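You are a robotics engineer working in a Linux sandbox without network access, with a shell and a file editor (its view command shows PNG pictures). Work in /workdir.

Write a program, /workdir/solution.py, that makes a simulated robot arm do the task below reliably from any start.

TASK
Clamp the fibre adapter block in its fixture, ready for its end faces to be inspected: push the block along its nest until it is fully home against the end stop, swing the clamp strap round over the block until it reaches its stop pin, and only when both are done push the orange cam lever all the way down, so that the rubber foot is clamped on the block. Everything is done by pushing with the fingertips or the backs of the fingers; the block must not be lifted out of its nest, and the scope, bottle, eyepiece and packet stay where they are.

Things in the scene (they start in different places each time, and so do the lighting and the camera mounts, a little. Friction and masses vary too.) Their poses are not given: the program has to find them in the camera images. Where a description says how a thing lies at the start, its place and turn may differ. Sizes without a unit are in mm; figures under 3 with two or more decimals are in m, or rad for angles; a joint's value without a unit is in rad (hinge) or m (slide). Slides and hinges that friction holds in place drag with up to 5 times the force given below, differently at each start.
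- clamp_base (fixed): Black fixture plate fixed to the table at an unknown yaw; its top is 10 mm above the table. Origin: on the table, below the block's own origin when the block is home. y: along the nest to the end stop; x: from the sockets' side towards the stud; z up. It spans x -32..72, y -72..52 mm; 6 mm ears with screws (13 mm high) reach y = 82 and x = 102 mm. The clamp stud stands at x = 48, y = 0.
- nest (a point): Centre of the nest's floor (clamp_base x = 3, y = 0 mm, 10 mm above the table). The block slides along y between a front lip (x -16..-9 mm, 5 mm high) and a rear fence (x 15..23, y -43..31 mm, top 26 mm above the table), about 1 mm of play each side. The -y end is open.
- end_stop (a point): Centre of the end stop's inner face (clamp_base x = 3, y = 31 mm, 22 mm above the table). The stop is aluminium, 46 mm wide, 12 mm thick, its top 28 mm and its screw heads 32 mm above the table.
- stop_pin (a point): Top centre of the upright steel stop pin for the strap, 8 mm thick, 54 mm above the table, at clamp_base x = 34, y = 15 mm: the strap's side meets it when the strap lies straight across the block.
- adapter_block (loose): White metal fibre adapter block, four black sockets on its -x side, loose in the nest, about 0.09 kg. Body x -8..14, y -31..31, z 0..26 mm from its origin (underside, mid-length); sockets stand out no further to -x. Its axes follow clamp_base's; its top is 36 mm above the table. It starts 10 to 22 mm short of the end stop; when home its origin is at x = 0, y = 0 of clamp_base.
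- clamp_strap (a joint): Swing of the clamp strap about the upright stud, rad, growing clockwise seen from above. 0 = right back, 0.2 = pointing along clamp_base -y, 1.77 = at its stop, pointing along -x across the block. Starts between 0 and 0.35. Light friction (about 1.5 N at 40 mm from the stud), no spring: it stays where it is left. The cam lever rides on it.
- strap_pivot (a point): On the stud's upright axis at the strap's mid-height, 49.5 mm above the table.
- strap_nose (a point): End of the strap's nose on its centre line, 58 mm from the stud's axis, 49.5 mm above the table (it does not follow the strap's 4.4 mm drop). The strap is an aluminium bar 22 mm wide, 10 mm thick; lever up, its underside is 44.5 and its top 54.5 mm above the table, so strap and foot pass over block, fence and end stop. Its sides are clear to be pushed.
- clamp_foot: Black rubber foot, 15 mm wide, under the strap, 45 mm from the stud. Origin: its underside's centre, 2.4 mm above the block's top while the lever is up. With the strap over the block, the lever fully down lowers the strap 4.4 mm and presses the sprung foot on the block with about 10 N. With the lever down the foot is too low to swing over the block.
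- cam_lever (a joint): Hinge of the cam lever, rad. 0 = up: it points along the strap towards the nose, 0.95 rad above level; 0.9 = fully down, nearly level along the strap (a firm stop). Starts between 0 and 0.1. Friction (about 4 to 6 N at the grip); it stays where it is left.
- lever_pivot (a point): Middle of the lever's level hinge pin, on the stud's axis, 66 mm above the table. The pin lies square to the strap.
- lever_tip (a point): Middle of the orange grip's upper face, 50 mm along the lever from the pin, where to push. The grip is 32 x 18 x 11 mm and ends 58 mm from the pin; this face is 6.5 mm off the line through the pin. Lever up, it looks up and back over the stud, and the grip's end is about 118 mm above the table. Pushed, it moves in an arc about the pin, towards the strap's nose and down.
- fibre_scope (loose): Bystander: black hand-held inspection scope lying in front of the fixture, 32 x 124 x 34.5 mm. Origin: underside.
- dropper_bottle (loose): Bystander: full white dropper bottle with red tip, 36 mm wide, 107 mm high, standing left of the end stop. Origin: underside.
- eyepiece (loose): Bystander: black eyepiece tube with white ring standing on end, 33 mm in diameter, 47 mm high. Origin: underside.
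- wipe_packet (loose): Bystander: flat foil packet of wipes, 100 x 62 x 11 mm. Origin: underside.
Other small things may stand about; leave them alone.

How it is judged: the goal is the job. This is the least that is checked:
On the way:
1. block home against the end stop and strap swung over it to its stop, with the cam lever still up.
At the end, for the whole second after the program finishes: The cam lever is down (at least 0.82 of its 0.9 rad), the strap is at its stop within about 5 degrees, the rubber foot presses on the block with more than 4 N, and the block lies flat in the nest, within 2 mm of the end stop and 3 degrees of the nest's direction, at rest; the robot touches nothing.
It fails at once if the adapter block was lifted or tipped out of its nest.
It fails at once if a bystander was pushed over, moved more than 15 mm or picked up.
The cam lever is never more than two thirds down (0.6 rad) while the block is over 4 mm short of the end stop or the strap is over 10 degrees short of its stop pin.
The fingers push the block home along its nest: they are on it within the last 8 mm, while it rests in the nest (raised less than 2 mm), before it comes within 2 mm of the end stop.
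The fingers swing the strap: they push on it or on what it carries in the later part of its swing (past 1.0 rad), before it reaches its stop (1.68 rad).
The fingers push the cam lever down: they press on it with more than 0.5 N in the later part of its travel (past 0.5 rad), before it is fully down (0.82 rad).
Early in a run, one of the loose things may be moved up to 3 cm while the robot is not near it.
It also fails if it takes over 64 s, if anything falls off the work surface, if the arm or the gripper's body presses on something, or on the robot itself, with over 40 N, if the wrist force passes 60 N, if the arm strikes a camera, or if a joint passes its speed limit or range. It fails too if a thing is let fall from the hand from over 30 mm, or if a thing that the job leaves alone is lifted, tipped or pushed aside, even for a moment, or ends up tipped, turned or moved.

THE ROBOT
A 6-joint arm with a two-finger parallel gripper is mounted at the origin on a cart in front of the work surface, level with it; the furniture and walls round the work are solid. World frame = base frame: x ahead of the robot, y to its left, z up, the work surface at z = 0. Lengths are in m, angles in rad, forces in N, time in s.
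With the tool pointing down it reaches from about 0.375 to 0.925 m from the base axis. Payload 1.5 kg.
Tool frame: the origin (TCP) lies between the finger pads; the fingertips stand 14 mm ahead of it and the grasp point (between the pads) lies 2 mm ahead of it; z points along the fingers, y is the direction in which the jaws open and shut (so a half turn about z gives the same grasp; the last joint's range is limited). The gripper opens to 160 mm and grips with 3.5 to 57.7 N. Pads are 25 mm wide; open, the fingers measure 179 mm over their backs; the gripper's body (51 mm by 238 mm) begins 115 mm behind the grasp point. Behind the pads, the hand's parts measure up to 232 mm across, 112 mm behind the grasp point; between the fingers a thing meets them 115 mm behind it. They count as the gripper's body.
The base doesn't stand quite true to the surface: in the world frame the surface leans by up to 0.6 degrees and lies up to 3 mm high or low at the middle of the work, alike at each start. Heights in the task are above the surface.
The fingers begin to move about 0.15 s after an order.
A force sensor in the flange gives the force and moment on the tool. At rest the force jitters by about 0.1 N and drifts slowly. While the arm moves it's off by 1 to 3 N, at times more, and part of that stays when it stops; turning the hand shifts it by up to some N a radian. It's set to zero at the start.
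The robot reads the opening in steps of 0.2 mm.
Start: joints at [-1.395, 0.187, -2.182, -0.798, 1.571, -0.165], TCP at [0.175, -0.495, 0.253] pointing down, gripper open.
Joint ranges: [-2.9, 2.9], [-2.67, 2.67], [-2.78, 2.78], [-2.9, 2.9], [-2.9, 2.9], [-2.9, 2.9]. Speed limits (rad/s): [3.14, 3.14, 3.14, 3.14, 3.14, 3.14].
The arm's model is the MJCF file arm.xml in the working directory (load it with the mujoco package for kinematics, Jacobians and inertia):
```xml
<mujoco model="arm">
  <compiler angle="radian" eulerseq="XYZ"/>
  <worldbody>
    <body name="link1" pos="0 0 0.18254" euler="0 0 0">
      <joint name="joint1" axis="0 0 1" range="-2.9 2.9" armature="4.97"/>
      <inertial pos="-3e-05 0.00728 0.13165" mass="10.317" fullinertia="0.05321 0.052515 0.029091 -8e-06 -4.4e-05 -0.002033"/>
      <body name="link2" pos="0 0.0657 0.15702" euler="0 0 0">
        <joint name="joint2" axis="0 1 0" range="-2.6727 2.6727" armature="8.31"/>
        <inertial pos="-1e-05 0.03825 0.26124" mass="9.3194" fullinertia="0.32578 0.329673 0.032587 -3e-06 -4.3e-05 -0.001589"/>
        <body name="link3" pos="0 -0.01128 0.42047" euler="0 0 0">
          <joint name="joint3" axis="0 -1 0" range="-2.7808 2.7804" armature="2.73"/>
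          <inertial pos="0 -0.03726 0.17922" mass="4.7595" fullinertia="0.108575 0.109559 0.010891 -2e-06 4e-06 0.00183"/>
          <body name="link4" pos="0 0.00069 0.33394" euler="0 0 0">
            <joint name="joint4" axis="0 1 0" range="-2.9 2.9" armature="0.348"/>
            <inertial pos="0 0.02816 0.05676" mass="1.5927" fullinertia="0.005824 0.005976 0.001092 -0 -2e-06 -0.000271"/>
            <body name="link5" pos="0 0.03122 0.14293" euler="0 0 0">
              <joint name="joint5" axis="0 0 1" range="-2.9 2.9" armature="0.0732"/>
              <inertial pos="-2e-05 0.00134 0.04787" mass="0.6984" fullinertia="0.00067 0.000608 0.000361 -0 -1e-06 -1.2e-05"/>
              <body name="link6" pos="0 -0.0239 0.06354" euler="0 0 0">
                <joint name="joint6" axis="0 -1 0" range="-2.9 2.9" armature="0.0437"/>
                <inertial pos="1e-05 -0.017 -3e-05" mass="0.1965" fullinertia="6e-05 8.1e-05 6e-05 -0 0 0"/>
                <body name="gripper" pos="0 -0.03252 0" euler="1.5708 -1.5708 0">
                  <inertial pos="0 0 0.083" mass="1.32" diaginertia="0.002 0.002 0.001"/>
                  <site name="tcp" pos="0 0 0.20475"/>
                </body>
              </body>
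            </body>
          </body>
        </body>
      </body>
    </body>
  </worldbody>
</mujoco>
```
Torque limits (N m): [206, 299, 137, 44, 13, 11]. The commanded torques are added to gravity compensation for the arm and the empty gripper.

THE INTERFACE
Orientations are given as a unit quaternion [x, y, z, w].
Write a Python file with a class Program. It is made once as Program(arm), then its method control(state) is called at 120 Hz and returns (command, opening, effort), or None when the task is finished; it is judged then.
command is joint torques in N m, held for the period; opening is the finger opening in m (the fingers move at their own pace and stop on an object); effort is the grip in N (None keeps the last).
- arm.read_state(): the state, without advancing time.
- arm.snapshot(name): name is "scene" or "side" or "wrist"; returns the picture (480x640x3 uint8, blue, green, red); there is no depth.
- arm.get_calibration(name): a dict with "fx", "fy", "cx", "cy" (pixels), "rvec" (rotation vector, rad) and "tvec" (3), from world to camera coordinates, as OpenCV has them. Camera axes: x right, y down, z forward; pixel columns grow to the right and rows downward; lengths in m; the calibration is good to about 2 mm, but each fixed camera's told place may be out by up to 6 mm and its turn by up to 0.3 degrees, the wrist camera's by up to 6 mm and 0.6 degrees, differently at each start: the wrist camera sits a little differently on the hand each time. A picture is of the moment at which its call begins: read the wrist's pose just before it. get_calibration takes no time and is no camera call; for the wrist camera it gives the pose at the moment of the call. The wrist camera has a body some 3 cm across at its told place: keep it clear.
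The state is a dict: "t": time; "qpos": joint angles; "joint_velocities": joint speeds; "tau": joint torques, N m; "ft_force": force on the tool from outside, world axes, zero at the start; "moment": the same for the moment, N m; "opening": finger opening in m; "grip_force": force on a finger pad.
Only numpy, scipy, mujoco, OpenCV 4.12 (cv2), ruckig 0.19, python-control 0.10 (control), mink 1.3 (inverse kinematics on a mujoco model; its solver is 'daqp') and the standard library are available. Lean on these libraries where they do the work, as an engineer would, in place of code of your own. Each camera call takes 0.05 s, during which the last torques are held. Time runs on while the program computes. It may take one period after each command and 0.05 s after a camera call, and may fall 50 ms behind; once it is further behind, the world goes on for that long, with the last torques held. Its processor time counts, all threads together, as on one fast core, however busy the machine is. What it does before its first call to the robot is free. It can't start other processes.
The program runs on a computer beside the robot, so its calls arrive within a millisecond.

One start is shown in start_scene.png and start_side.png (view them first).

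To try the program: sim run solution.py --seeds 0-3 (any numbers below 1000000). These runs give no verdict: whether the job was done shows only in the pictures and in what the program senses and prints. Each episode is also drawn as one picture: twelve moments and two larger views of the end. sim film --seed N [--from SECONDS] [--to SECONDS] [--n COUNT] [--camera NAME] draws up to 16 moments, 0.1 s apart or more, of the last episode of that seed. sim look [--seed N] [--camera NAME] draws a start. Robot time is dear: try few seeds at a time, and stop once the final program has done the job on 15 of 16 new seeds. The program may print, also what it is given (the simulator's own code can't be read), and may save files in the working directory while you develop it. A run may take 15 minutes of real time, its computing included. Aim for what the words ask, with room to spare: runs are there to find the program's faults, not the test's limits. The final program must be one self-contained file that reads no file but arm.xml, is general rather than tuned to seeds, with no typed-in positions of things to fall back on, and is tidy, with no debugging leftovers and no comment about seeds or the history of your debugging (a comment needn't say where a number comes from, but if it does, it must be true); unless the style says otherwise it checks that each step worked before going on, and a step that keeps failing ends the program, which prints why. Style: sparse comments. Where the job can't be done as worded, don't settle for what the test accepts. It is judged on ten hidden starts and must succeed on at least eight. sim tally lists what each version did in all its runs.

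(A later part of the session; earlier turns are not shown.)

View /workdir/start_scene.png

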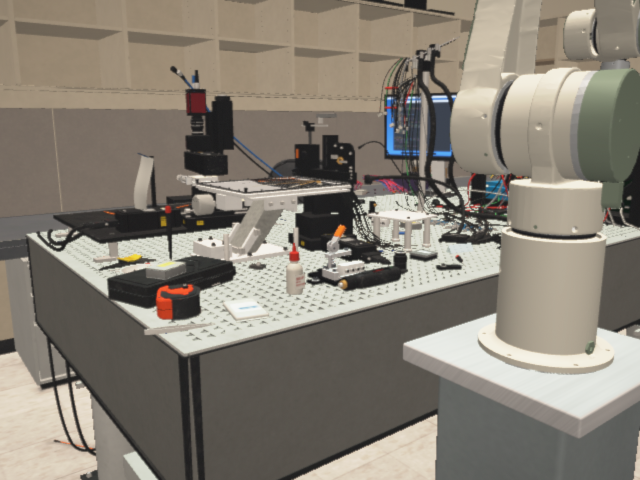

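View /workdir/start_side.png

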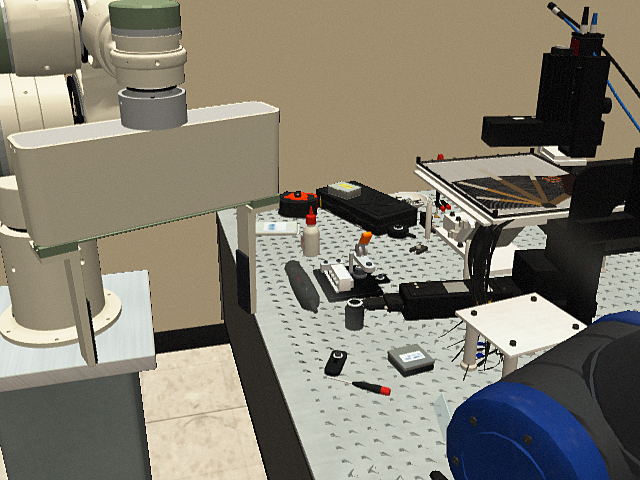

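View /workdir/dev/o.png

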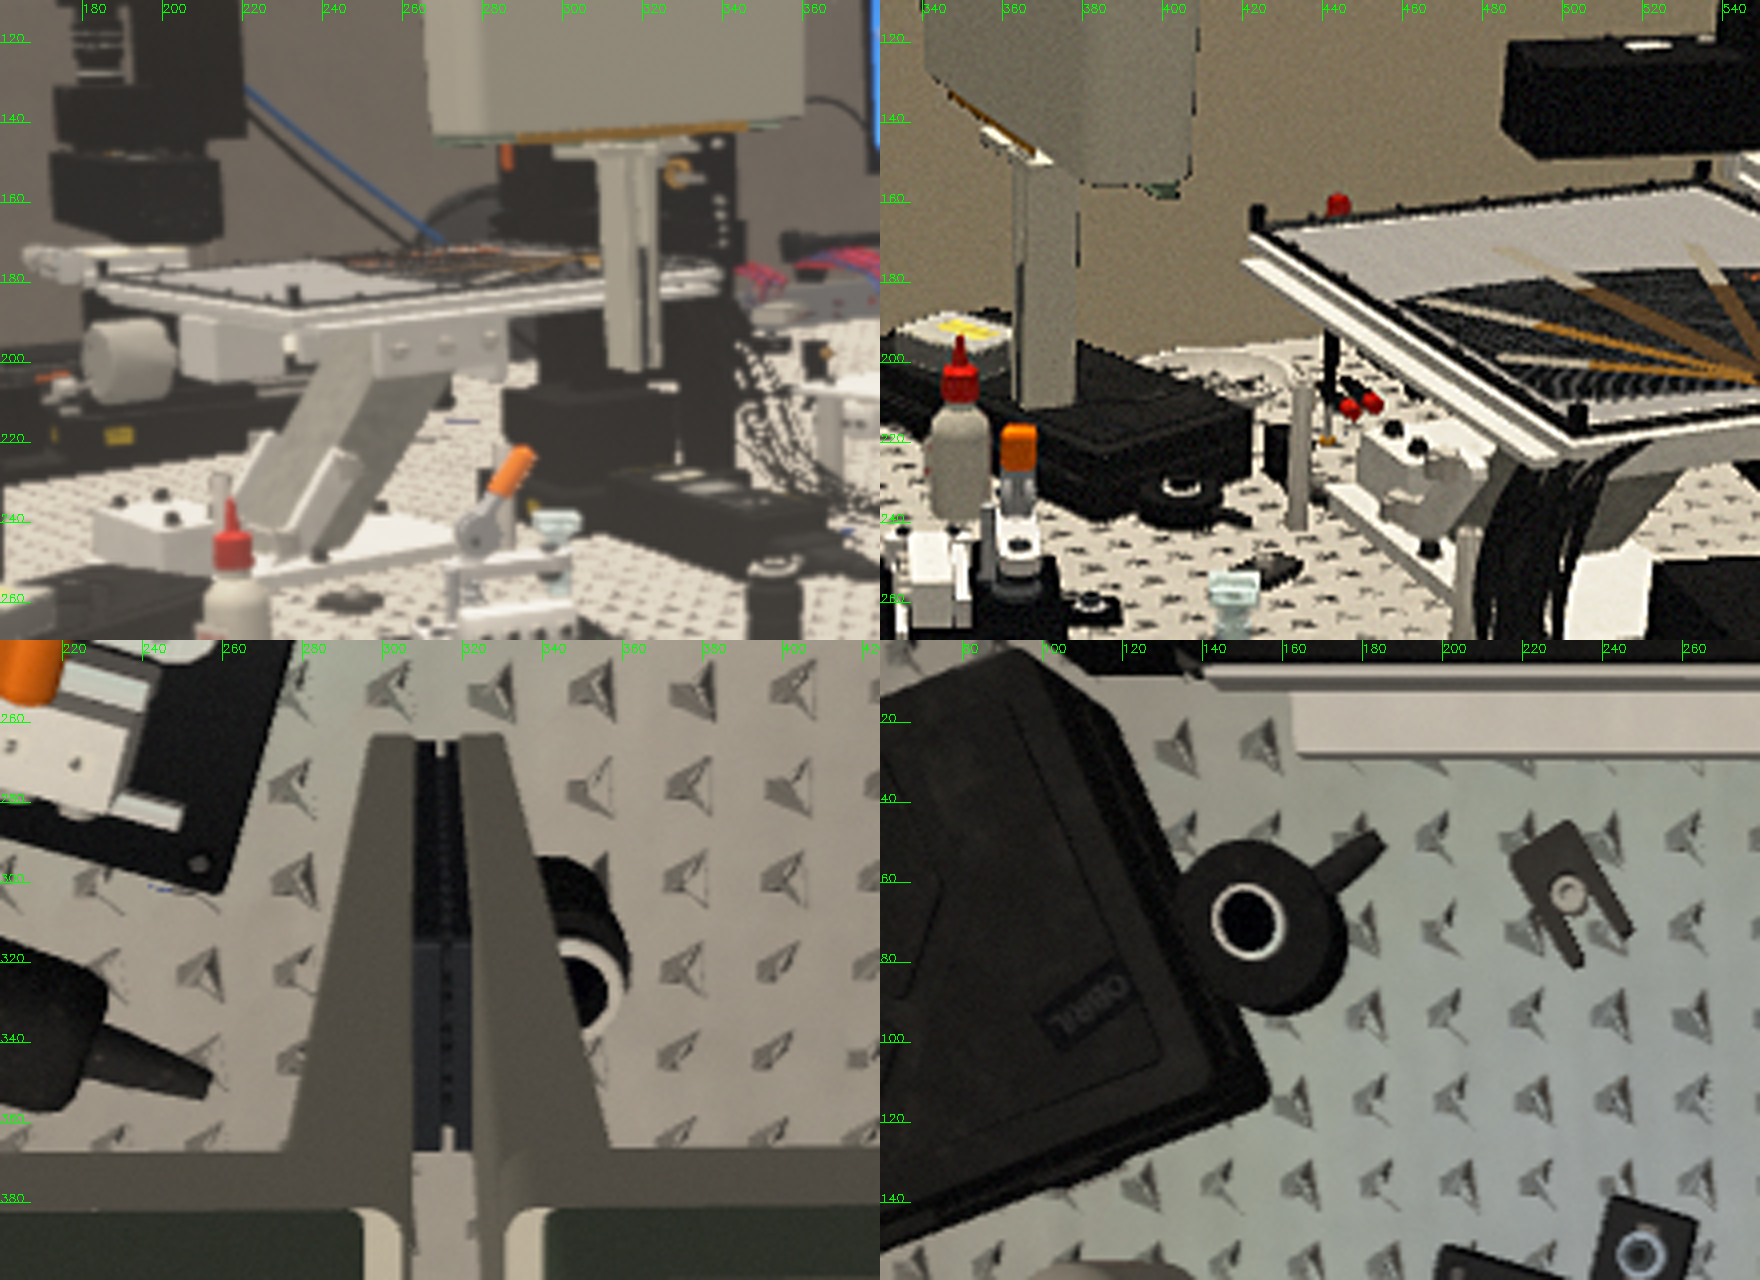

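```bash
cd /workdir; python - <<'E'
exec(open('dev/a1.py').read())
V=pickle.load(open('dev/v1_0.pkl','rb'))['views']
def tri(a,ua,b,ub):
    o1,d1=ray(V[a]['cal'],ua);o2,d2=ray(V[b]['cal'],ub)
    t=np.linalg.lstsq(np.c_[d1,-d2],o2-o1,rcond=None)[0]; return o1+t[0]*d1,o2+t[1]*d2
print(tri(7,(233,182),8,(424,161.5)));print(tri(7,(232,193),8,(420,175)));print(tri(7,(338,175),8,(503.5,211)))
p,R=V[6]['pose']
for uv in [(297,263),(330,263),(277.5,365),(356,365),(307.5,314),(322,314)]:
    o,d=ray(V[6]['cal'],uv);o=R.T@(o-p);d=R.T@d; print(uv,(o+d*(.0125-o[0])/d[0])*1e3)
E
```

```text
(array([0.69764299, 0.1167232 , 0.19669344]), array([0.69856484, 0.11754881, 0.20078525]))
(array([0.69363816, 0.12342658, 0.17199916]), array([0.69334728, 0.12318055, 0.17084745]))
(array([ 0.69536422, -0.19768014,  0.18655732]), array([ 0.69917272, -0.1949086 ,  0.19901736]))
(297, 263) [12.5        -7.94795957 -3.78515515]
(330, 263) [12.5         9.3166413  -3.79651961]
(277.5, 365) [ 12.5         -8.77170914 -98.73276553]
(356, 365) [ 12.5         12.06748849 -98.73553382]
(307.5, 314) [ 12.5         -1.36159154 -66.77381721]
(322, 314) [ 12.5          3.74551958 -66.7753989 ]
```

```bash
cd /workdir; cat > solution.py <<'E'
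"""Clamp the fibre adapter block: push it home, swing the strap, press the cam lever.

The fixed cameras find the orange grip. Wrist views from several sides then give the
fixture's pose and the wrist camera's true mounting. The shut fingers push each part
until its stop is felt, and the wrist camera checks the result before the next step.
"""
from collections import deque, namedtuple
from itertools import product

import cv2
import mink
import mujoco
import numpy as np
import ruckig
from scipy.ndimage import gaussian_filter1d, map_coordinates
from scipy.optimize import least_squares

MM = 1e-3
DT = 1 / 120
TRIES = 3

# Hand
TIP_AHEAD = 14 * MM
HALF_THICKNESS = 9.5 * MM
HALF_WIDTH = 12.5 * MM
GRIP_EFFORT = 40.0
BANDWIDTH = np.array([30.0, 30, 30, 38, 45, 45])
TORQUE_LIMIT = 0.9 * np.array([206, 299, 137, 44, 13, 11])

# Fixture, in the clamp_base frame
CENTRE = np.array([20, -10, 20]) * MM
STUD = np.array([48, 0, 0]) * MM
BLOCK_END = -31 * MM
BLOCK_TOP = 36 * MM
STRAP_ALONG_NEST = 0.2
STRAP_STOP = 1.77
STRAP_HALF_WIDTH = 11 * MM
LEVER_PIN_HEIGHT = 66 * MM
LEVER_RISE = 0.95
LEVER_STOP = 0.9
GRIP_FACE = 6.5 * MM
GRIP_HEIGHT = 100 * MM
CLEAR_HEIGHT = 140 * MM

# Upright faces: ends of the top edge (mm, outside on the right), its height, +1 if the outside is brighter.
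FACES = [
    ((-32, 48), (-32, -68), 10, 1), ((-28, -72), (68, -72), 10, 1),
    ((72, -68), (72, -28), 10, 1), ((72, 8), (72, 48), 10, 1),
    ((68, 52), (38, 52), 10, 1), ((2, 52), (-28, 52), 10, 1),
    ((23, -41), (23, 28), 26, -1), ((24, 43), (-18, 43), 28, -1),
    ((-20, 41), (-20, 33), 28, -1), ((26, 33), (26, 41), 28, -1),
]

Frame = namedtuple("Frame", "R p")
View = namedtuple("View", "image grey K camera")
State = namedtuple("State", "gap strap lever")


class Failure(Exception):
    pass


def rotation(vector):
    return cv2.Rodrigues(np.asarray(vector, float))[0]


def hand_rotation(yaw, tilt):
    """Fingers down, tool x at `yaw`, the hand leaning towards tool x by `tilt`."""
    return rotation([0, 0, yaw]) @ rotation([0, tilt, 0]) @ np.diag([1.0, -1, -1])


def strap_axes(strap):
    """Unit vectors along the strap and in its direction of swing."""
    a = strap - STRAP_ALONG_NEST
    return np.array([-np.sin(a), -np.cos(a), 0]), np.array([-np.cos(a), np.sin(a), 0])


def lever_point(strap, lever, along, above, aside=0.0):
    nose, swing = strap_axes(strap)
    c, s = np.cos(LEVER_RISE - lever), np.sin(LEVER_RISE - lever)
    height = LEVER_PIN_HEIGHT + along * s + above * c
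    return STUD + (along * c - above * s) * nose + aside * swing + [0, 0, height]


def make_view(image, cal):
    R = rotation(cal["rvec"]).T
    K = np.array([[cal["fx"], 0, cal["cx"]], [0, cal["fy"], cal["cy"]], [0, 0, 1]])
    grey = cv2.GaussianBlur(cv2.cvtColor(image, cv2.COLOR_BGR2GRAY).astype(np.float32), (0, 0), 0.6)
    return View(image, grey, K, Frame(R, -R @ np.ravel(cal["tvec"])))


def ray(view, pixel):
    d = view.camera.R @ np.linalg.solve(view.K, [*pixel, 1])
    return d / np.linalg.norm(d)


def orange_blobs(image):
    """Centre and area of each orange patch."""
    hsv = cv2.cvtColor(cv2.GaussianBlur(image, (3, 3), 0), cv2.COLOR_BGR2HSV)
    _, _, stats, centres = cv2.connectedComponentsWithStats(cv2.inRange(hsv, (6, 125, 60), (22, 255, 255)))
    return [(c, a) for c, a in zip(centres[1:], stats[1:, cv2.CC_STAT_AREA]) if a > 15]


def triangulate_grip(a, b):
    """The orange thing that both views put at the grip's height, at the grip's size, within reach."""
    best, best_cost = None, 4.0
    for (ua, area_a), (ub, area_b) in product(orange_blobs(a.image), orange_blobs(b.image)):
        da, db = ray(a, ua), ray(b, ub)
        ta, tb = np.linalg.lstsq(np.c_[da, -db], b.camera.p - a.camera.p, rcond=None)[0]
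        pa, pb = a.camera.p + ta * da, b.camera.p + tb * db
        p = (pa + pb) / 2
        areas = np.array([area_a * (ta / a.K[0, 0]) ** 2, area_b * (tb / b.K[0, 0]) ** 2])
        cost = np.linalg.norm([*(pa - pb) / 0.012, (p[2] - GRIP_HEIGHT) / 0.008, *np.log(areas / 450e-6) / 0.5])
        if cost < best_cost and 0.375 < np.hypot(*p[:2]) < 0.925:
            best, best_cost = p, cost
    return best


class Fixture:
    """The fixture's pose, fitted to wrist views together with the camera's mounting error."""

    # Fixture position, lean and yaw; camera shift and turn; edge bias in pixels.
    SPREAD = np.array([0.05, 0.05, 0.003, 0.006, 0.006, 0.5] + [0.004] * 3 + [0.007] * 3 + [0.4])

    def __init__(self):
        self.x = np.zeros(13)

    @property
    def yaw(self):
        return self.x[5]

    def frame(self, x=None):
        x = self.x if x is None else x
        return Frame(rotation([x[3], x[4], 0]) @ rotation([0, 0, x[5]]), x[:3])

    def world(self, point):
        R, p = self.frame()
        return R @ point + p

    def camera(self, view, x=None):
        """The corrected camera's pose in the fixture frame."""
        x = self.x if x is None else x
        R, p = self.frame(x)
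        told = view.camera
        return Frame(R.T @ told.R @ rotation(x[9:12]), R.T @ (told.p + told.R @ x[6:9] - p))

    def project(self, view, points, x=None):
        R, p = self.camera(view, x)
        h = (points - p) @ R @ view.K.T
        return h[..., :2] / h[..., 2:]

    def sample(self, view, pixels):
        return map_coordinates(view.grey, [pixels[..., 1], pixels[..., 0]], order=1, mode="nearest")

    def search(self, view, grip):
        """Coarse pose: match a plan of the fixture round the grip, at every yaw. Yields to share the time."""
        cell, slack = 2, 14
        xs, ys = np.arange(-44, 112, cell), np.arange(-84, 92, cell)
        X, Y = np.meshgrid(xs, ys)
        plan = np.zeros(X.shape, np.float32)
        for x0, x1, y0, y1, value in [(-42, 82, -82, 62, 1), (-32, 72, -72, 52, -1), (72, 102, -24, 4, -1),
                                      (6, 34, 52, 82, -1), (-20, 26, 31, 43, 1), (-14, 23, -45, 31, 0.5),
                                      (32, 66, -64, 18, 0)]:
            plan[(X >= x0) & (X <= x1) & (Y >= y0) & (Y <= y1)] = value
        plan[plan != 0] -= plan[plan != 0].mean()
        corner = np.array([xs[0] - slack * cell, ys[0] - slack * cell, 10]) * MM
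        size = (len(xs) + 2 * slack, len(ys) + 2 * slack)
        corners = np.float32([[0, 0], [size[0], 0], [0, size[1]], size])
        outline = corner + np.c_[corners, np.zeros(4)] * cell * MM
        grey = cv2.blur(view.grey, (2, 2))
        grip_local = lever_point(STRAP_ALONG_NEST, 0, 42 * MM, 0)
        found = []
        for i, yaw in enumerate(np.radians(np.arange(-180, 180, 3))):
            x, R = np.zeros(13), rotation([0, 0, yaw])
            x[:2], x[5] = (grip - R @ grip_local)[:2], yaw
            H = cv2.getPerspectiveTransform(corners, np.float32(self.project(view, outline, x)))
            top = cv2.warpPerspective(grey, H, size, flags=cv2.INTER_LINEAR | cv2.WARP_INVERSE_MAP,
                                      borderMode=cv2.BORDER_REPLICATE)
            _, score, _, at = cv2.minMaxLoc(cv2.matchTemplate(top, plan, cv2.TM_CCORR))
            x[:2] += R[:2, :2] @ (np.array(at) - slack) * cell * MM
            found.append((score, x))
            if i % 4 == 0:
                yield
        self.x = max(found, key=lambda f: f[0])[1]

    def edges(self, view, reach):
        """Outline points of the model, each with the nearest strong image edge across it."""
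        eye = self.camera(view).p
        points, outward, signs = [], [], []
        for a, b, height, sign in FACES:
            a, b = np.array([*a, height]) * MM, np.array([*b, height]) * MM
            length = np.linalg.norm(b - a)
            normal = np.cross(b - a, [0, 0, 1]) / length
            if (eye - a) @ normal > 0:
                if sign < 0:
                    continue
                a[2] = b[2] = 0
            n = int(length / (3 * MM)) + 1
            points += list(np.linspace(a, b, n))
            outward += [np.array([normal, (b - a) / length])] * n
            signs += [sign] * n
        points, outward, signs = np.array(points), np.array(outward), np.array(signs)
        pixels = self.project(view, points)
        tangent = self.project(view, points + MM * outward[:, 1]) - pixels
        across = tangent[:, ::-1] * [1, -1] / np.linalg.norm(tangent, axis=1)[:, None]
        out = self.project(view, points + MM * outward[:, 0]) - pixels
        across *= (np.sign(np.sum(across * out, axis=1)) * signs)[:, None]
        steps = np.arange(-reach - 1, reach + 1.01, 0.125)
        profile = self.sample(view, pixels[:, None] + steps[:, None] * across[:, None])
        slope = gaussian_filter1d(profile, 4, axis=1, order=1)
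        peak = slope.argmax(axis=1)
        strength = slope.max(axis=1)
        good = (np.abs(steps[peak]) <= reach) & (strength > 0.4 * np.median(strength))
        return points[good], (pixels + steps[peak, None] * across)[good], across[good], len(points)

    def refine(self, views, reaches):
        """Robust edge fit over all views. Returns the worst view's share of outline points that fit."""
        prior = np.zeros(13)
        prior[[0, 1, 5]] = self.x[[0, 1, 5]]

        def misfit(x, view, match):
            points, seen, across, _ = match
            return np.sum((self.project(view, points, x) - seen) * across, axis=1) - x[12]

        for reach in reaches:
            matches = []
            for view in views:
                matches.append(self.edges(view, reach))
                yield

            def residuals(z):
                x = prior + z * self.SPREAD
                fit = np.concatenate([misfit(x, v, m) for v, m in zip(views, matches)])
                scale = max(0.5, reach / 6)
                return np.r_[np.sign(fit) * scale * np.sqrt(np.log1p((fit / scale) ** 2)) / 0.6, z]

            for _ in range(3):
                z = least_squares(residuals, (self.x - prior) / self.SPREAD, max_nfev=2).x
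                self.x = prior + z * self.SPREAD
                yield
        return min(np.sum(np.abs(misfit(self.x, v, m)) < 1) / m[3] for v, m in zip(views, matches))

    def block_gap(self, view):
        """Distance of the block from the end stop, from the edge of its free end."""
        ys = np.arange(-90, -22, 0.1) * MM
        X, Y = np.meshgrid(np.linspace(-3, 9, 9) * MM, ys)
        points = np.dstack([X, Y, np.full_like(X, BLOCK_TOP)])
        profile = np.median(self.sample(view, self.project(view, points)), axis=1)
        slope = gaussian_filter1d(profile, 5, order=1)
        if slope.max() < 1.5:
            raise Failure("the block's end cannot be seen in the nest")
        return BLOCK_END - ys[slope.argmax()]

    def grip_outline(self, view, strap, lever):
        """Centre and area of the grip's outline in a view."""
        corners = [lever_point(strap, lever, *np.array(c) * MM) for c in product((27, 57), (-3.5, 5.5), (-9, 9))]
        m = cv2.moments(cv2.convexHull(np.float32(self.project(view, np.array(corners)))))
        return np.array([m["m10"], m["m01"]]) / m["m00"], m["m00"]

    def joints(self, views, guess):
        """Strap and lever angles that put the grip where the views show it. Yields to share the time."""
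        seen = []
        for view in views:
            centre, area = self.grip_outline(view, *guess)
            blobs = [c for c, a in orange_blobs(view.image) if 0.4 * area < a < 2.5 * area]
            if not blobs:
                raise Failure("the lever's grip cannot be seen")
            seen.append(min(blobs, key=lambda c: np.linalg.norm(c - centre)))
            yield

        def residuals(angles):
            return np.concatenate([self.grip_outline(v, *angles)[0] - c for v, c in zip(views, seen)])

        angles = np.array(guess, float)
        for _ in range(4):
            fit = least_squares(lambda a: residuals(a - 10), angles + 10, diff_step=1e-3, max_nfev=3)
            angles = fit.x - 10
            yield
        if np.abs(fit.fun).max() > 4:
            raise Failure("the grip is not where the fixture allows it to be")
        return angles
E
cat > dev/t1.py <<'E'
import sys,pickle,glob,time; sys.path.insert(0,'.')
from solution import *
np.set_printoptions(precision=2,suppress=True,linewidth=200)
def drain(g):
    mx=0;n=0
    while True:
        t=time.process_time()
        try: next(g)
        except StopIteration as e: print('   steps',n,'max ms %.1f'%(mx*1e3)); return e.value
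        mx=max(mx,time.process_time()-t);n+=1
if __name__=='__main__':
  tiles=[]
  for f in sorted(glob.glob('dev/v2_*.pkl')):
    V=[make_view(v['im'],v['cal']) for v in pickle.load(open(f,'rb'))['views']]
    g=triangulate_grip(V[0],V[1]); F=Fixture(); drain(F.search(V[2],g)); print(g,F.x*1e3)
    print(drain(F.refine(V[2:3],[5,3])),F.x*1e3)
    print(drain(F.refine(V[2:],[14,7,3,2])),F.x*1e3)
    print([F.block_gap(v)*1e3 for v in V[2:]],drain(F.joints(V[2:],(.2,0))))
    for v in V[2:]:
        p,s,a,n=F.edges(v,2); r=np.sum((F.project(v,p)-s)*a,1)-F.x[12]; print(len(p),n,r.std(),np.median(abs(r)))
    X,Y=np.meshgrid(np.arange(-70,120,.4),np.arange(-190,110,.4)); uv=F.project(V[3],np.dstack([X,Y,X*0+10])*MM).astype('f')
    im=cv2.remap(V[3].image,uv[...,0],uv[...,1],cv2.INTER_CUBIC)
    for a,b,h,s in FACES:
        if h==10: cv2.line(im,*[(int((q[0]+70)/.4),int((q[1]+190)/.4)) for q in (a,b)],(0,255,0))
    tiles.append(im[::-1])
  cv2.imwrite('dev/o.png',np.hstack(tiles))
E
OMP_NUM_THREADS=1 python dev/t1.py
```

View /workdir/dev/o.png

```text
   steps 30 max ms 3.0
[0.55 0.05 0.1 ] [ 507.91   93.55    0.      0.      0.   -209.44    0.      0.      0.      0.      0.      0.      0.  ]
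   steps 8 max ms 2.6
0.9785714285714285 [ 507.27   93.43    0.52    1.12   -1.56 -227.82   -0.     -0.2     0.9     0.99    2.35    0.51  -30.5 ]
   steps 24 max ms 4.2
0.9785714285714285 [ 503.93   88.57    0.56    0.26   -3.04 -227.22    4.92   -3.26    0.31    2.59    1.3     0.3     1.55]
   steps 7 max ms 4.1
[np.float64(12.800000000002628), np.float64(12.900000000002624), np.float64(12.800000000002628)] [0.07 0.09]
137 140 0.1143099252800435 0.12344815646007964
137 140 0.13495015981375505 0.12344815646009413
138 140 0.16851964973926728 0.12344815646009802
   steps 30 max ms 3.1
[ 0.54 -0.01  0.1 ] [485.82  18.05   0.     0.     0.    52.36   0.     0.     0.     0.     0.     0.     0.  ]
   steps 8 max ms 2.3
1.0 [485.89  15.89   0.89   1.55  -1.71  49.49  -0.    -0.32   1.54   1.47   2.62   0.57 -56.54]
   steps 24 max ms 4.2
1.0 [485.55  14.72   1.04   1.68  -3.93  49.55   0.05  -0.96   1.68   2.55   4.05   0.89 -10.13]
   steps 7 max ms 4.5
[np.float64(16.900000000002393), np.float64(17.000000000002387), np.float64(16.800000000002402)] [0.31 0.07]
140 140 0.12543292377739715 0.11487111103916578
140 140 0.13826318810035307 0.114871111039175
140 140 0.1256868882483423 0.11487111103918254
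   steps 30 max ms 2.9
[0.55 0.12 0.1 ] [ 502.07  161.41    0.      0.      0.   -261.8     0.      0.      0.      0.      0.      0.      0.  ]
   steps 8 max ms 2.2
0.9857142857142858 [ 503.01  160.33    0.08    0.3    -0.58 -249.26    0.     -0.02    0.15    0.19    0.84    0.19   56.74]
   steps 24 max ms 4.3
0.951048951048951 [ 506.37  155.73    0.02    1.29   -3.51 -248.96    0.38   -5.18   -1.08    0.27   -4.96   -1.04   46.68]
   steps 7 max ms 4.7
[np.float64(13.40000000000259), np.float64(13.500000000002586), np.float64(13.40000000000259)] [0.11 0.1 ]
140 140 0.150360960250144 0.07832067506884238
139 140 0.15989501984021084 0.078320675068866
136 140 0.2648701874671973 0.07832067506885816
   steps 30 max ms 3.2
[ 0.53 -0.01  0.1 ] [ 492.47   34.77    0.      0.      0.   -261.8     0.      0.      0.      0.      0.      0.      0.  ]
   steps 8 max ms 2.5
1.0 [ 491.56   33.77   -1.38    1.29   -1.71 -245.74   -0.01    0.53   -2.4     0.88    2.74    0.6   -16.68]
   steps 24 max ms 4.5
0.9928571428571429 [ 491.34   33.56   -1.37    1.42   -3.82 -245.44    1.14    1.26   -2.22    3.04    0.59    0.11   14.4 ]
   steps 7 max ms 4.6
[np.float64(17.600000000002357), np.float64(17.800000000002342), np.float64(17.400000000002365)] [0.17 0.06]
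143 143 0.12483178568613922 0.11059991289037141
143 143 0.1423403340512905 0.11059991289037885
140 140 0.17418496429288816 0.1105999128903812
```

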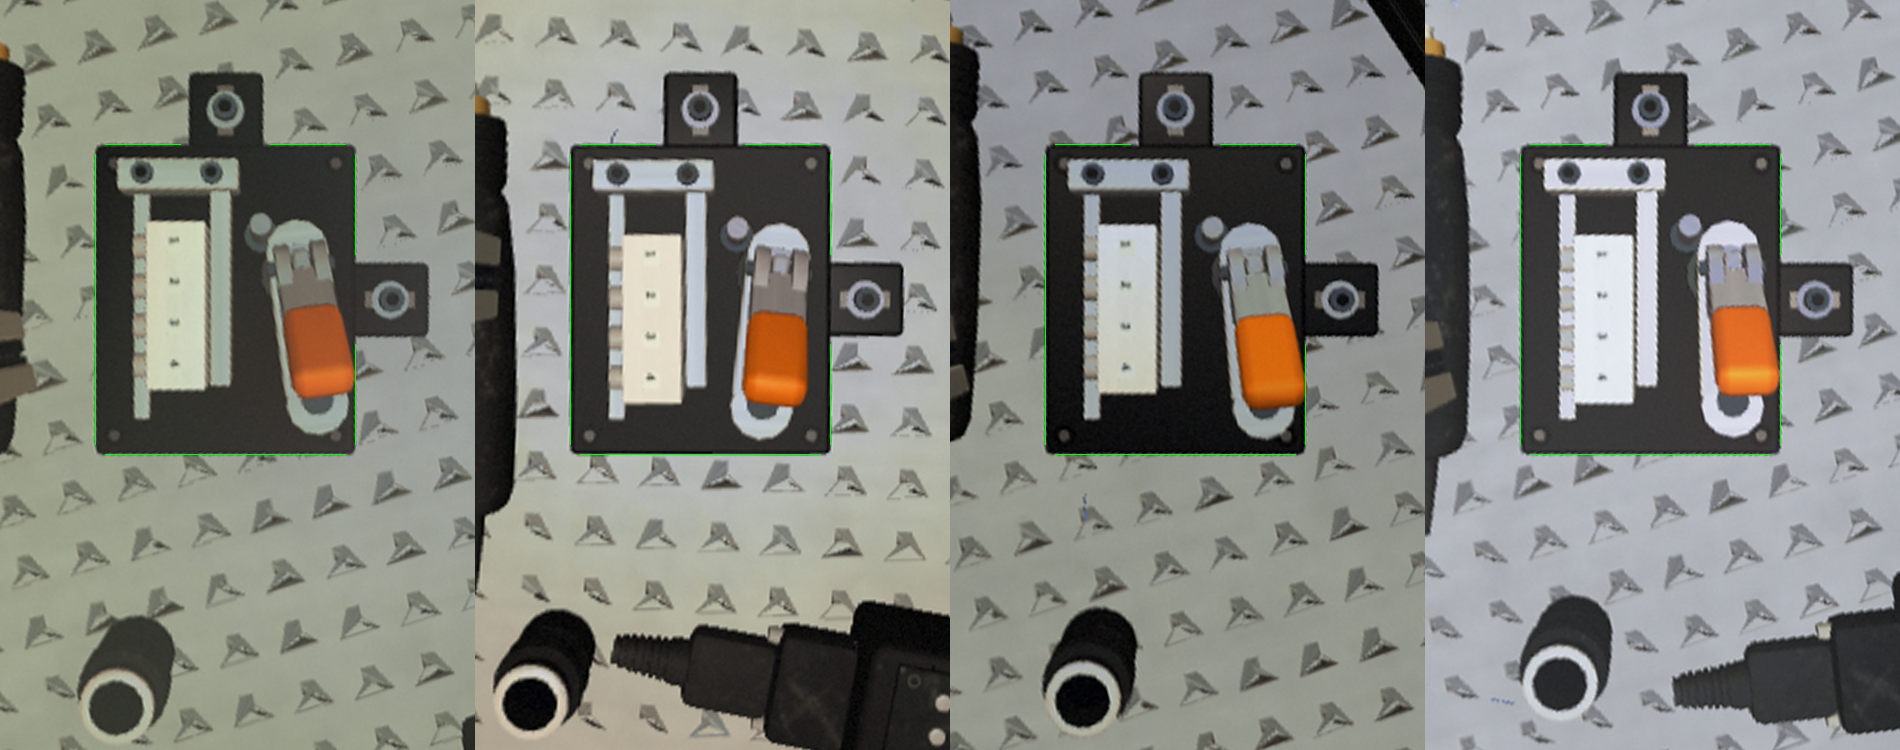

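```bash
cd /workdir; cat >> solution.py <<'E'


class Arm:
    """Joint servo and motions. A pose is (x, y, z, yaw, tilt) of the shut fingertips."""

    def __init__(self):
        self.model = mujoco.MjModel.from_xml_path("arm.xml")
        self.model.opt.gravity[:] = 0
        self.data = mujoco.MjData(self.model)
        self.ik = mink.Configuration(self.model)
        self.task = mink.FrameTask("tcp", "site", position_cost=1.0, orientation_cost=0.3)
        self.limits = [mink.ConfigurationLimit(self.model)]
        self.state = self.pose = self.q = None
        self.integral = np.zeros(6)
        self.forces = deque(maxlen=6)

    def sense(self, state):
        if self.state is None:
            self.q = np.array(state["qpos"])
            self.last = (state["t"] - DT, self.q, np.zeros(6))
        self.state = state
        self.forces.append(state["ft_force"])
        self.data.qpos[:] = state["qpos"]
        self.data.qvel[:] = state["joint_velocities"]
        mujoco.mj_forward(self.model, self.data)

    @property
    def t(self):
        return self.state["t"]

    @property
    def force(self):
        return np.mean(self.forces, axis=0)

    @property
    def tip(self):
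        return self.data.site_xpos[0] + TIP_AHEAD * self.data.site_xmat[0, 2::3]

    def torque(self):
        t0, q0, v0 = self.last
        dt = max(self.t - t0, DT)
        v = (self.q - q0) / dt
        self.last = (self.t, self.q, v)
        M = np.zeros((6, 6))
        mujoco.mj_fullM(self.model, self.data, M)
        root = np.sqrt(BANDWIDTH)
        spring = BANDWIDTH * (M @ (BANDWIDTH * (self.q - self.data.qpos)))
        damper = 1.6 * root * (M @ (root * (v - self.data.qvel)))
        self.integral = np.clip(self.integral + 4 * spring * DT, -0.4 * TORQUE_LIMIT, 0.4 * TORQUE_LIMIT)
        inertia = M @ np.clip((v - v0) / dt, -8, 8) + self.data.qfrc_bias
        return np.clip(spring + damper + self.integral + inertia, -TORQUE_LIMIT, TORQUE_LIMIT)

    def solve(self, pose, steps=2):
        R = hand_rotation(*pose[3:])
        target = mink.SE3.from_rotation_and_translation(mink.SO3.from_matrix(R), pose[:3] - TIP_AHEAD * R[:, 2])
        self.task.set_target(target)
        self.ik.update(self.q)
        for _ in range(steps):
            self.ik.integrate_inplace(mink.solve_ik(self.ik, [self.task], 1.0, "daqp", 1e-9, limits=self.limits), 1.0)
        return self.ik.q.copy()

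    def aim(self, pose):
        self.pose, self.q = pose, self.solve(pose)

    def timed(self, start, end, speed, acceleration):
        """Points of a jerk-limited move, one for each control period."""
        n = len(start)
        spec, trajectory = ruckig.InputParameter(n), ruckig.Trajectory(n)
        spec.current_position, spec.target_position = list(start), list(end)
        spec.max_velocity = list(np.ones(n) * speed)
        spec.max_acceleration = list(np.ones(n) * acceleration)
        spec.max_jerk = list(np.ones(n) * acceleration * 8)
        spec.synchronization = ruckig.Synchronization.Phase
        ruckig.Ruckig(n).calculate(spec, trajectory)
        t0, elapsed = self.t - DT, 0.0
        while elapsed < trajectory.duration:
            elapsed = min(self.t - t0, trajectory.duration)
            yield np.array(trajectory.at_time(elapsed)[0])

    def wait(self, seconds):
        end = self.t + seconds
        while self.t < end:
            yield

    def swing_to(self, pose):
        """Joint-space move, for the long way from the start."""
        for self.q in self.timed(self.q, self.solve(pose, 12), 1.2, 2.5):
            yield
        self.aim(pose)

    def move(self, pose, speed=0.25, guard=None):
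        """Straight move; with a guard, it gives up at that force."""
        tare = self.force
        speeds = np.array([speed] * 3 + [1.8, 0.6])
        for point in self.timed(self.pose, pose, speeds, np.array([0.7, 0.7, 0.7, 4, 2])):
            self.aim(point)
            yield
            if guard and np.linalg.norm(self.force - tare) > guard:
                return False
        return True

    def push(self, path, start, stop, speed, rise, limit):
        """Follow path(s), s in m, until the force rises near `stop`. True if the stop was felt there."""
        yield from self.wait(0.15)
        tare, drag = self.force, [0.0]
        for s, in self.timed([start], [stop + 8 * MM], speed, 0.15):
            self.aim(path(s))
            yield
            ahead = (path(s + 0.1 * MM) - self.pose)[:3]
            load = self.force - tare
            against = -load @ ahead / np.linalg.norm(ahead)
            near = s > stop - 5 * MM
            if np.linalg.norm(load) > limit or (near and against > np.median(drag[-40:]) + rise):
                return near
            if not near:
                drag.append(against)
        return False


class Program:
    def __init__(self, arm):
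        self.robot = arm
        self.arm = Arm()
        self.fixture = Fixture()
        self.steps = self.run()

    def control(self, state):
        self.arm.sense(state)
        try:
            next(self.steps)
        except StopIteration:
            return None
        return self.arm.torque(), 0.0, GRIP_EFFORT

    def run(self):
        try:
            yield from self.clamp()
            print("Block clamped.")
        except Failure as failure:
            print(f"Stopped: {failure}.")
        yield from self.arm.wait(0.2)

    def clamp(self):
        state = yield from self.survey()
        for _ in range(TRIES):
            if not block_home(state):
                yield from self.push_block(state)
                state = state._replace(gap=self.fixture.block_gap((yield from self.look_at_block())))
            if block_home(state) and not strap_home(state):
                yield from self.swing_strap(state)
                state = yield from self.inspect(STRAP_STOP, state.lever)
            if block_home(state) and strap_home(state):
                break
        else:
            raise Failure(f"block and strap would not both go home, so the lever stays up ({describe(state)})")
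        for _ in range(TRIES):
            felt = yield from self.press_lever(state)
            state = yield from self.inspect(STRAP_STOP, LEVER_STOP)
            if not (block_home(state) and strap_home(state)):
                raise Failure(f"block or strap shifted under the lever ({describe(state)})")
            if felt and state.lever > LEVER_STOP - 0.07:
                return
        raise Failure(f"the lever would not go down to its stop ({describe(state)})")

    # Looking

    def snapshot(self, name):
        cal = self.robot.get_calibration(name)
        view = make_view(self.robot.snapshot(name), cal)
        yield
        return view

    def view_pose(self, target, yaw, tilt=0.0, distance=0.33):
        """Hand pose that puts the wrist camera `distance` from the target, along the fingers' direction."""
        return np.r_[target - hand_rotation(yaw, tilt) @ (self.camera_offset + [0, 0, distance]), yaw, tilt]

    def look(self, point, turn, tilt=0.0):
        yield from self.arm.move(self.view_pose(self.fixture.world(point), self.fixture.yaw + turn, tilt))
        yield from self.arm.wait(0.25)
        return (yield from self.snapshot("wrist"))

    def look_at_block(self, turn=0.0):
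        return (yield from self.look(np.array([10, -20, 20]) * MM, turn))

    def survey(self):
        cal = self.robot.get_calibration("wrist")
        eye = -rotation(cal["rvec"]).T @ np.ravel(cal["tvec"])
        self.camera_offset = self.arm.data.site_xmat[0].reshape(3, 3).T @ (eye - self.arm.tip)
        for _ in range(TRIES):
            scene = yield from self.snapshot("scene")
            side = yield from self.snapshot("side")
            grip = triangulate_grip(scene, side)
            if grip is not None:
                break
            yield from self.arm.wait(0.3)
        else:
            raise Failure("the fixed cameras cannot find the orange grip")
        yield from self.arm.swing_to(self.view_pose(grip, -1.3, distance=0.32))
        for _ in range(TRIES):
            yield from self.arm.wait(0.3)
            views = [(yield from self.snapshot("wrist"))]
            yield from self.fixture.search(views[0], grip)
            if (yield from self.fixture.refine(views, [5, 3])) > 0.65:
                break
        else:
            raise Failure("the wrist camera cannot find the fixture under the grip")
        views.append((yield from self.look(CENTRE, -1.3, 0.3)))
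        views.append((yield from self.look(CENTRE, 1.3, 0.3)))
        views.append((yield from self.look_at_block()))
        if (yield from self.fixture.refine(views, [16, 8, 3, 2])) < 0.6:
            raise Failure("the wrist views disagree about the fixture's pose")
        strap, lever = yield from self.fixture.joints(views, (STRAP_ALONG_NEST, 0.0))
        return State(self.fixture.block_gap(views[-1]), strap, lever)

    def inspect(self, strap, lever):
        oblique = yield from self.look(CENTRE, -1.3, 0.35)
        above = yield from self.look_at_block(-1.3)
        strap, lever = yield from self.fixture.joints([oblique, above], (strap, lever))
        return State(self.fixture.block_gap(above), strap, lever)

    # Pushing

    def pose_at(self, point, turn):
        return np.r_[self.fixture.world(point), self.fixture.yaw + turn, 0]

    def raised(self, pose):
        return np.r_[pose[:2], self.fixture.x[2] + CLEAR_HEIGHT, pose[3:]]

    def reach(self, pose):
        yield from self.arm.move(self.raised(pose))
        yield from self.arm.wait(0.1)
        if not (yield from self.arm.move(pose, speed=0.08, guard=12.0)):
            yield from self.arm.move(self.raised(self.arm.pose))
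            raise Failure("the fingers met something on their way down")

    def withdraw(self, pose):
        yield from self.arm.move(pose, speed=0.04)
        yield from self.arm.move(self.raised(pose))

    def push_block(self, state):
        """Back of a finger on the block's free end, above the lip and clear of the fence."""
        def path(s):
            return self.pose_at(np.array([-2 * MM, BLOCK_END - HALF_THICKNESS + s, 20 * MM]), 0)

        start = -state.gap - 6 * MM
        yield from self.reach(path(start))
        yield from self.arm.push(path, start, 0, speed=0.010, rise=5.0, limit=18.0)
        yield from self.withdraw(path(-6 * MM))

    def swing_strap(self, state):
        """Fingertips on the strap's side near its nose, the hand turning with it above the block."""
        radius = 47 * MM

        def path(s):
            nose, swing = strap_axes(s / radius)
            point = STUD + radius * nose - (STRAP_HALF_WIDTH + HALF_WIDTH) * swing + [0, 0, 43 * MM]
            return self.pose_at(point, STRAP_ALONG_NEST - s / radius)

        start, stop = state.strap * radius - 8 * MM, STRAP_STOP * radius
        yield from self.reach(path(start))
        yield from self.arm.push(path, start, stop, speed=0.016, rise=6.0, limit=28.0)
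        yield from self.withdraw(path((STRAP_ALONG_NEST + self.fixture.yaw - self.arm.pose[3]) * radius - 9 * MM))

    def press_lever(self, state):
        """The fingertips' leading edge rides the grip along its arc, drifting a little towards the stop pin."""
        radius = 48 * MM
        nose, _ = strap_axes(STRAP_STOP)

        def path(s):
            point = lever_point(STRAP_STOP, s / radius, radius, GRIP_FACE, aside=0.02 * s) - HALF_THICKNESS * nose
            return self.pose_at(point, STRAP_ALONG_NEST - STRAP_STOP)

        start = min(state.lever, LEVER_STOP - 0.15) * radius - 8 * MM
        yield from self.reach(path(start))
        felt = yield from self.arm.push(path, start, LEVER_STOP * radius, speed=0.012, rise=10.0, limit=48.0)
        yield from self.withdraw(self.arm.pose + [0, 0, 10 * MM, 0, 0])
        return felt


def block_home(state):
    return state.gap < 1.2 * MM


def strap_home(state):
    return state.strap > STRAP_STOP - 0.06


def describe(state):
    return f"gap {state.gap / MM:.1f} mm, strap {state.strap:.2f} rad, lever {state.lever:.2f} rad"
E
cat > dev/tail.py <<'E'

import pickle as _pk, time as _tm
np.set_printoptions(precision=2,suppress=True,linewidth=200)
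_P=Program
class Program(_P):
    def __init__(s,arm):
        super().__init__(arm); s.log=[]; s.views=[]; s.pushes=[]; s.cpu=[]
        op=s.arm.push
        def push(path,start,stop,**k):
            t0=s.arm.t; r=yield from op(path,start,stop,**k)
            R,p=s.fixture.frame(); s.pushes.append((t0,s.arm.t))
            L=np.array([l for l in s.log if l[0]>=t0]); F=L[:,7:10]-L[12:18,7:10].mean(0)
            print(' push %.1f-%.1f'%(t0,s.arm.t),r,'tip-nominal',R.T@(s.arm.tip-path(stop)[:3])*1e3,'F',R.T@F[-1],'Fmax %.1f'%np.linalg.norm(F,axis=1).max()); return r
        s.arm.push=push
    def snapshot(s,n):
        v=yield from super().snapshot(n); s.views.append(tuple(v[:3])+(tuple(v.camera),)); return v
    def survey(s):
        r=yield from super().survey(); print('survey %.1f'%s.arm.t,s.fixture.x*1e3,describe(r)); return r
    def swing_strap(s,st):
        print(' before strap',describe(st)); yield from super().swing_strap(st)
    def inspect(s,*a):
        r=yield from super().inspect(*a); print(' inspect %.1f'%s.arm.t,'%.2f %.3f %.3f'%(r.gap*1e3,r.strap,r.lever)); return r
    def control(s,st):
        t=_tm.process_time(); r=super().control(st); s.cpu.append(_tm.process_time()-t); a=s.arm
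        s.log.append(np.r_[st['t'],a.tip,a.pose[:3] if a.pose is not None else a.tip,st['ft_force'],st['qpos'],a.q,st['opening']])
        if r is None:
            n='dev/r_%d_%d.pkl'%(s.fixture.x[0]*1e3,s.fixture.x[1]*1e3); print(n,'cpu ms',np.percentile(s.cpu,[50,99,100])*1e3)
            _pk.dump(dict(log=s.log,views=s.views,pushes=s.pushes,x=s.fixture.x,R=s.fixture.frame().R),open(n,'wb'))
        return r
E
cat solution.py dev/tail.py > dev/dbg.py; sim run dev/dbg.py --seeds 1
```

```text
seed 1: ran (38.78 s)
  peaks (forces smoothed over 0.04 s; joint_speed as a share of its limit): {'wrist_N': 19.25, 'joint_speed': 0.55}
  printed:
    survey 8.2 [ 504.07   88.61    1.36    1.41   -5.62 -230.68    5.09   -3.37   -0.77    1.93    0.28    2.81   45.32] gap 12.9 mm, strap 0.06 rad, lever 0.08 rad
     push 10.7-13.0 True tip-nominal [ 0.23 -0.59  0.01] F [-1.66 -6.35  3.48] Fmax 7.4
     before strap gap 0.2 mm, strap 0.06 rad, lever 0.08 rad
     push 17.8-23.8 True tip-nominal [-1.14  1.31 -0.06] F [ -6.28 -25.27   6.58] Fmax 26.9
     inspect 27.9 0.20 1.777 0.083
     push 29.3-33.5 True tip-nominal [0.34 0.16 0.94] F [-2.83 -4.07 19.47] Fmax 20.1
     inspect 37.3 0.20 1.759 0.853
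    Block clamped.
    dev/r_504_88.pkl cpu ms [ 0.    2.71 10.43]
seed 1 drawn, picture: /workdir/pics/film_11_1.png
1 run
```

View /workdir/pics/film_11_1.png

```bash
cd /workdir; python -c "import matplotlib" ; cat > dev/plot.py <<'E'
import pickle,sys,cv2,numpy as np
rows=[]
for f in sys.argv[1:]:
    D=pickle.load(open(f,'rb')); L=np.array(D['log']); R=D['R']; row=[]
    for t0,t1 in D['pushes'][:3]:
        S=L[(L[:,0]>=t0)&(L[:,0]<t1+.8)]; F=(S[:,7:10]-S[12:18,7:10].mean(0))@R; E=(S[:,1:4]-S[:,4:7])@R*1e3
        im=np.full((420,600,3),255,np.uint8); X=(S[:,0]-t0)/(t1+.8-t0)*600
        for g in range(-30,41,10): cv2.line(im,(0,200-g*4),(600,200-g*4),(220,220,220)); cv2.putText(im,str(g),(0,200-g*4),0,.4,(0,0,0))
        for g in (-2,0,2): cv2.line(im,(0,370-g*12),(600,370-g*12),(200,220,220))
        for k,c in enumerate([(0,0,255),(0,160,0),(255,0,0)]):
            cv2.polylines(im,[np.int32(np.c_[X,200-4*F[:,k]])],False,c); cv2.polylines(im,[np.int32(np.c_[X,370-12*E[:,k]])],False,c)
        im[:,-1]=0;im[-1]=0;row.append(im)
    while len(row)<3: row.append(row[0]*0)
    rows.append(np.hstack(row))
cv2.imwrite('dev/o.png',np.vstack(rows))
E
python dev/plot.py dev/r_504_88.pkl
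cat > dev/last.py <<'E'
import pickle,sys,cv2,numpy as np
rows=[np.hstack([cv2.resize(v[0][70:260,220:410],None,fx=2.5,fy=2.5,interpolation=cv2.INTER_CUBIC) for v in pickle.load(open(f,'rb'))['views'][-4:]]) for f in sys.argv[1:]]
cv2.imwrite('dev/o2.png',np.vstack(rows))
E
python dev/last.py dev/r_504_88.pkl
```

View /workdir/dev/o.png

View /workdir/dev/o2.png

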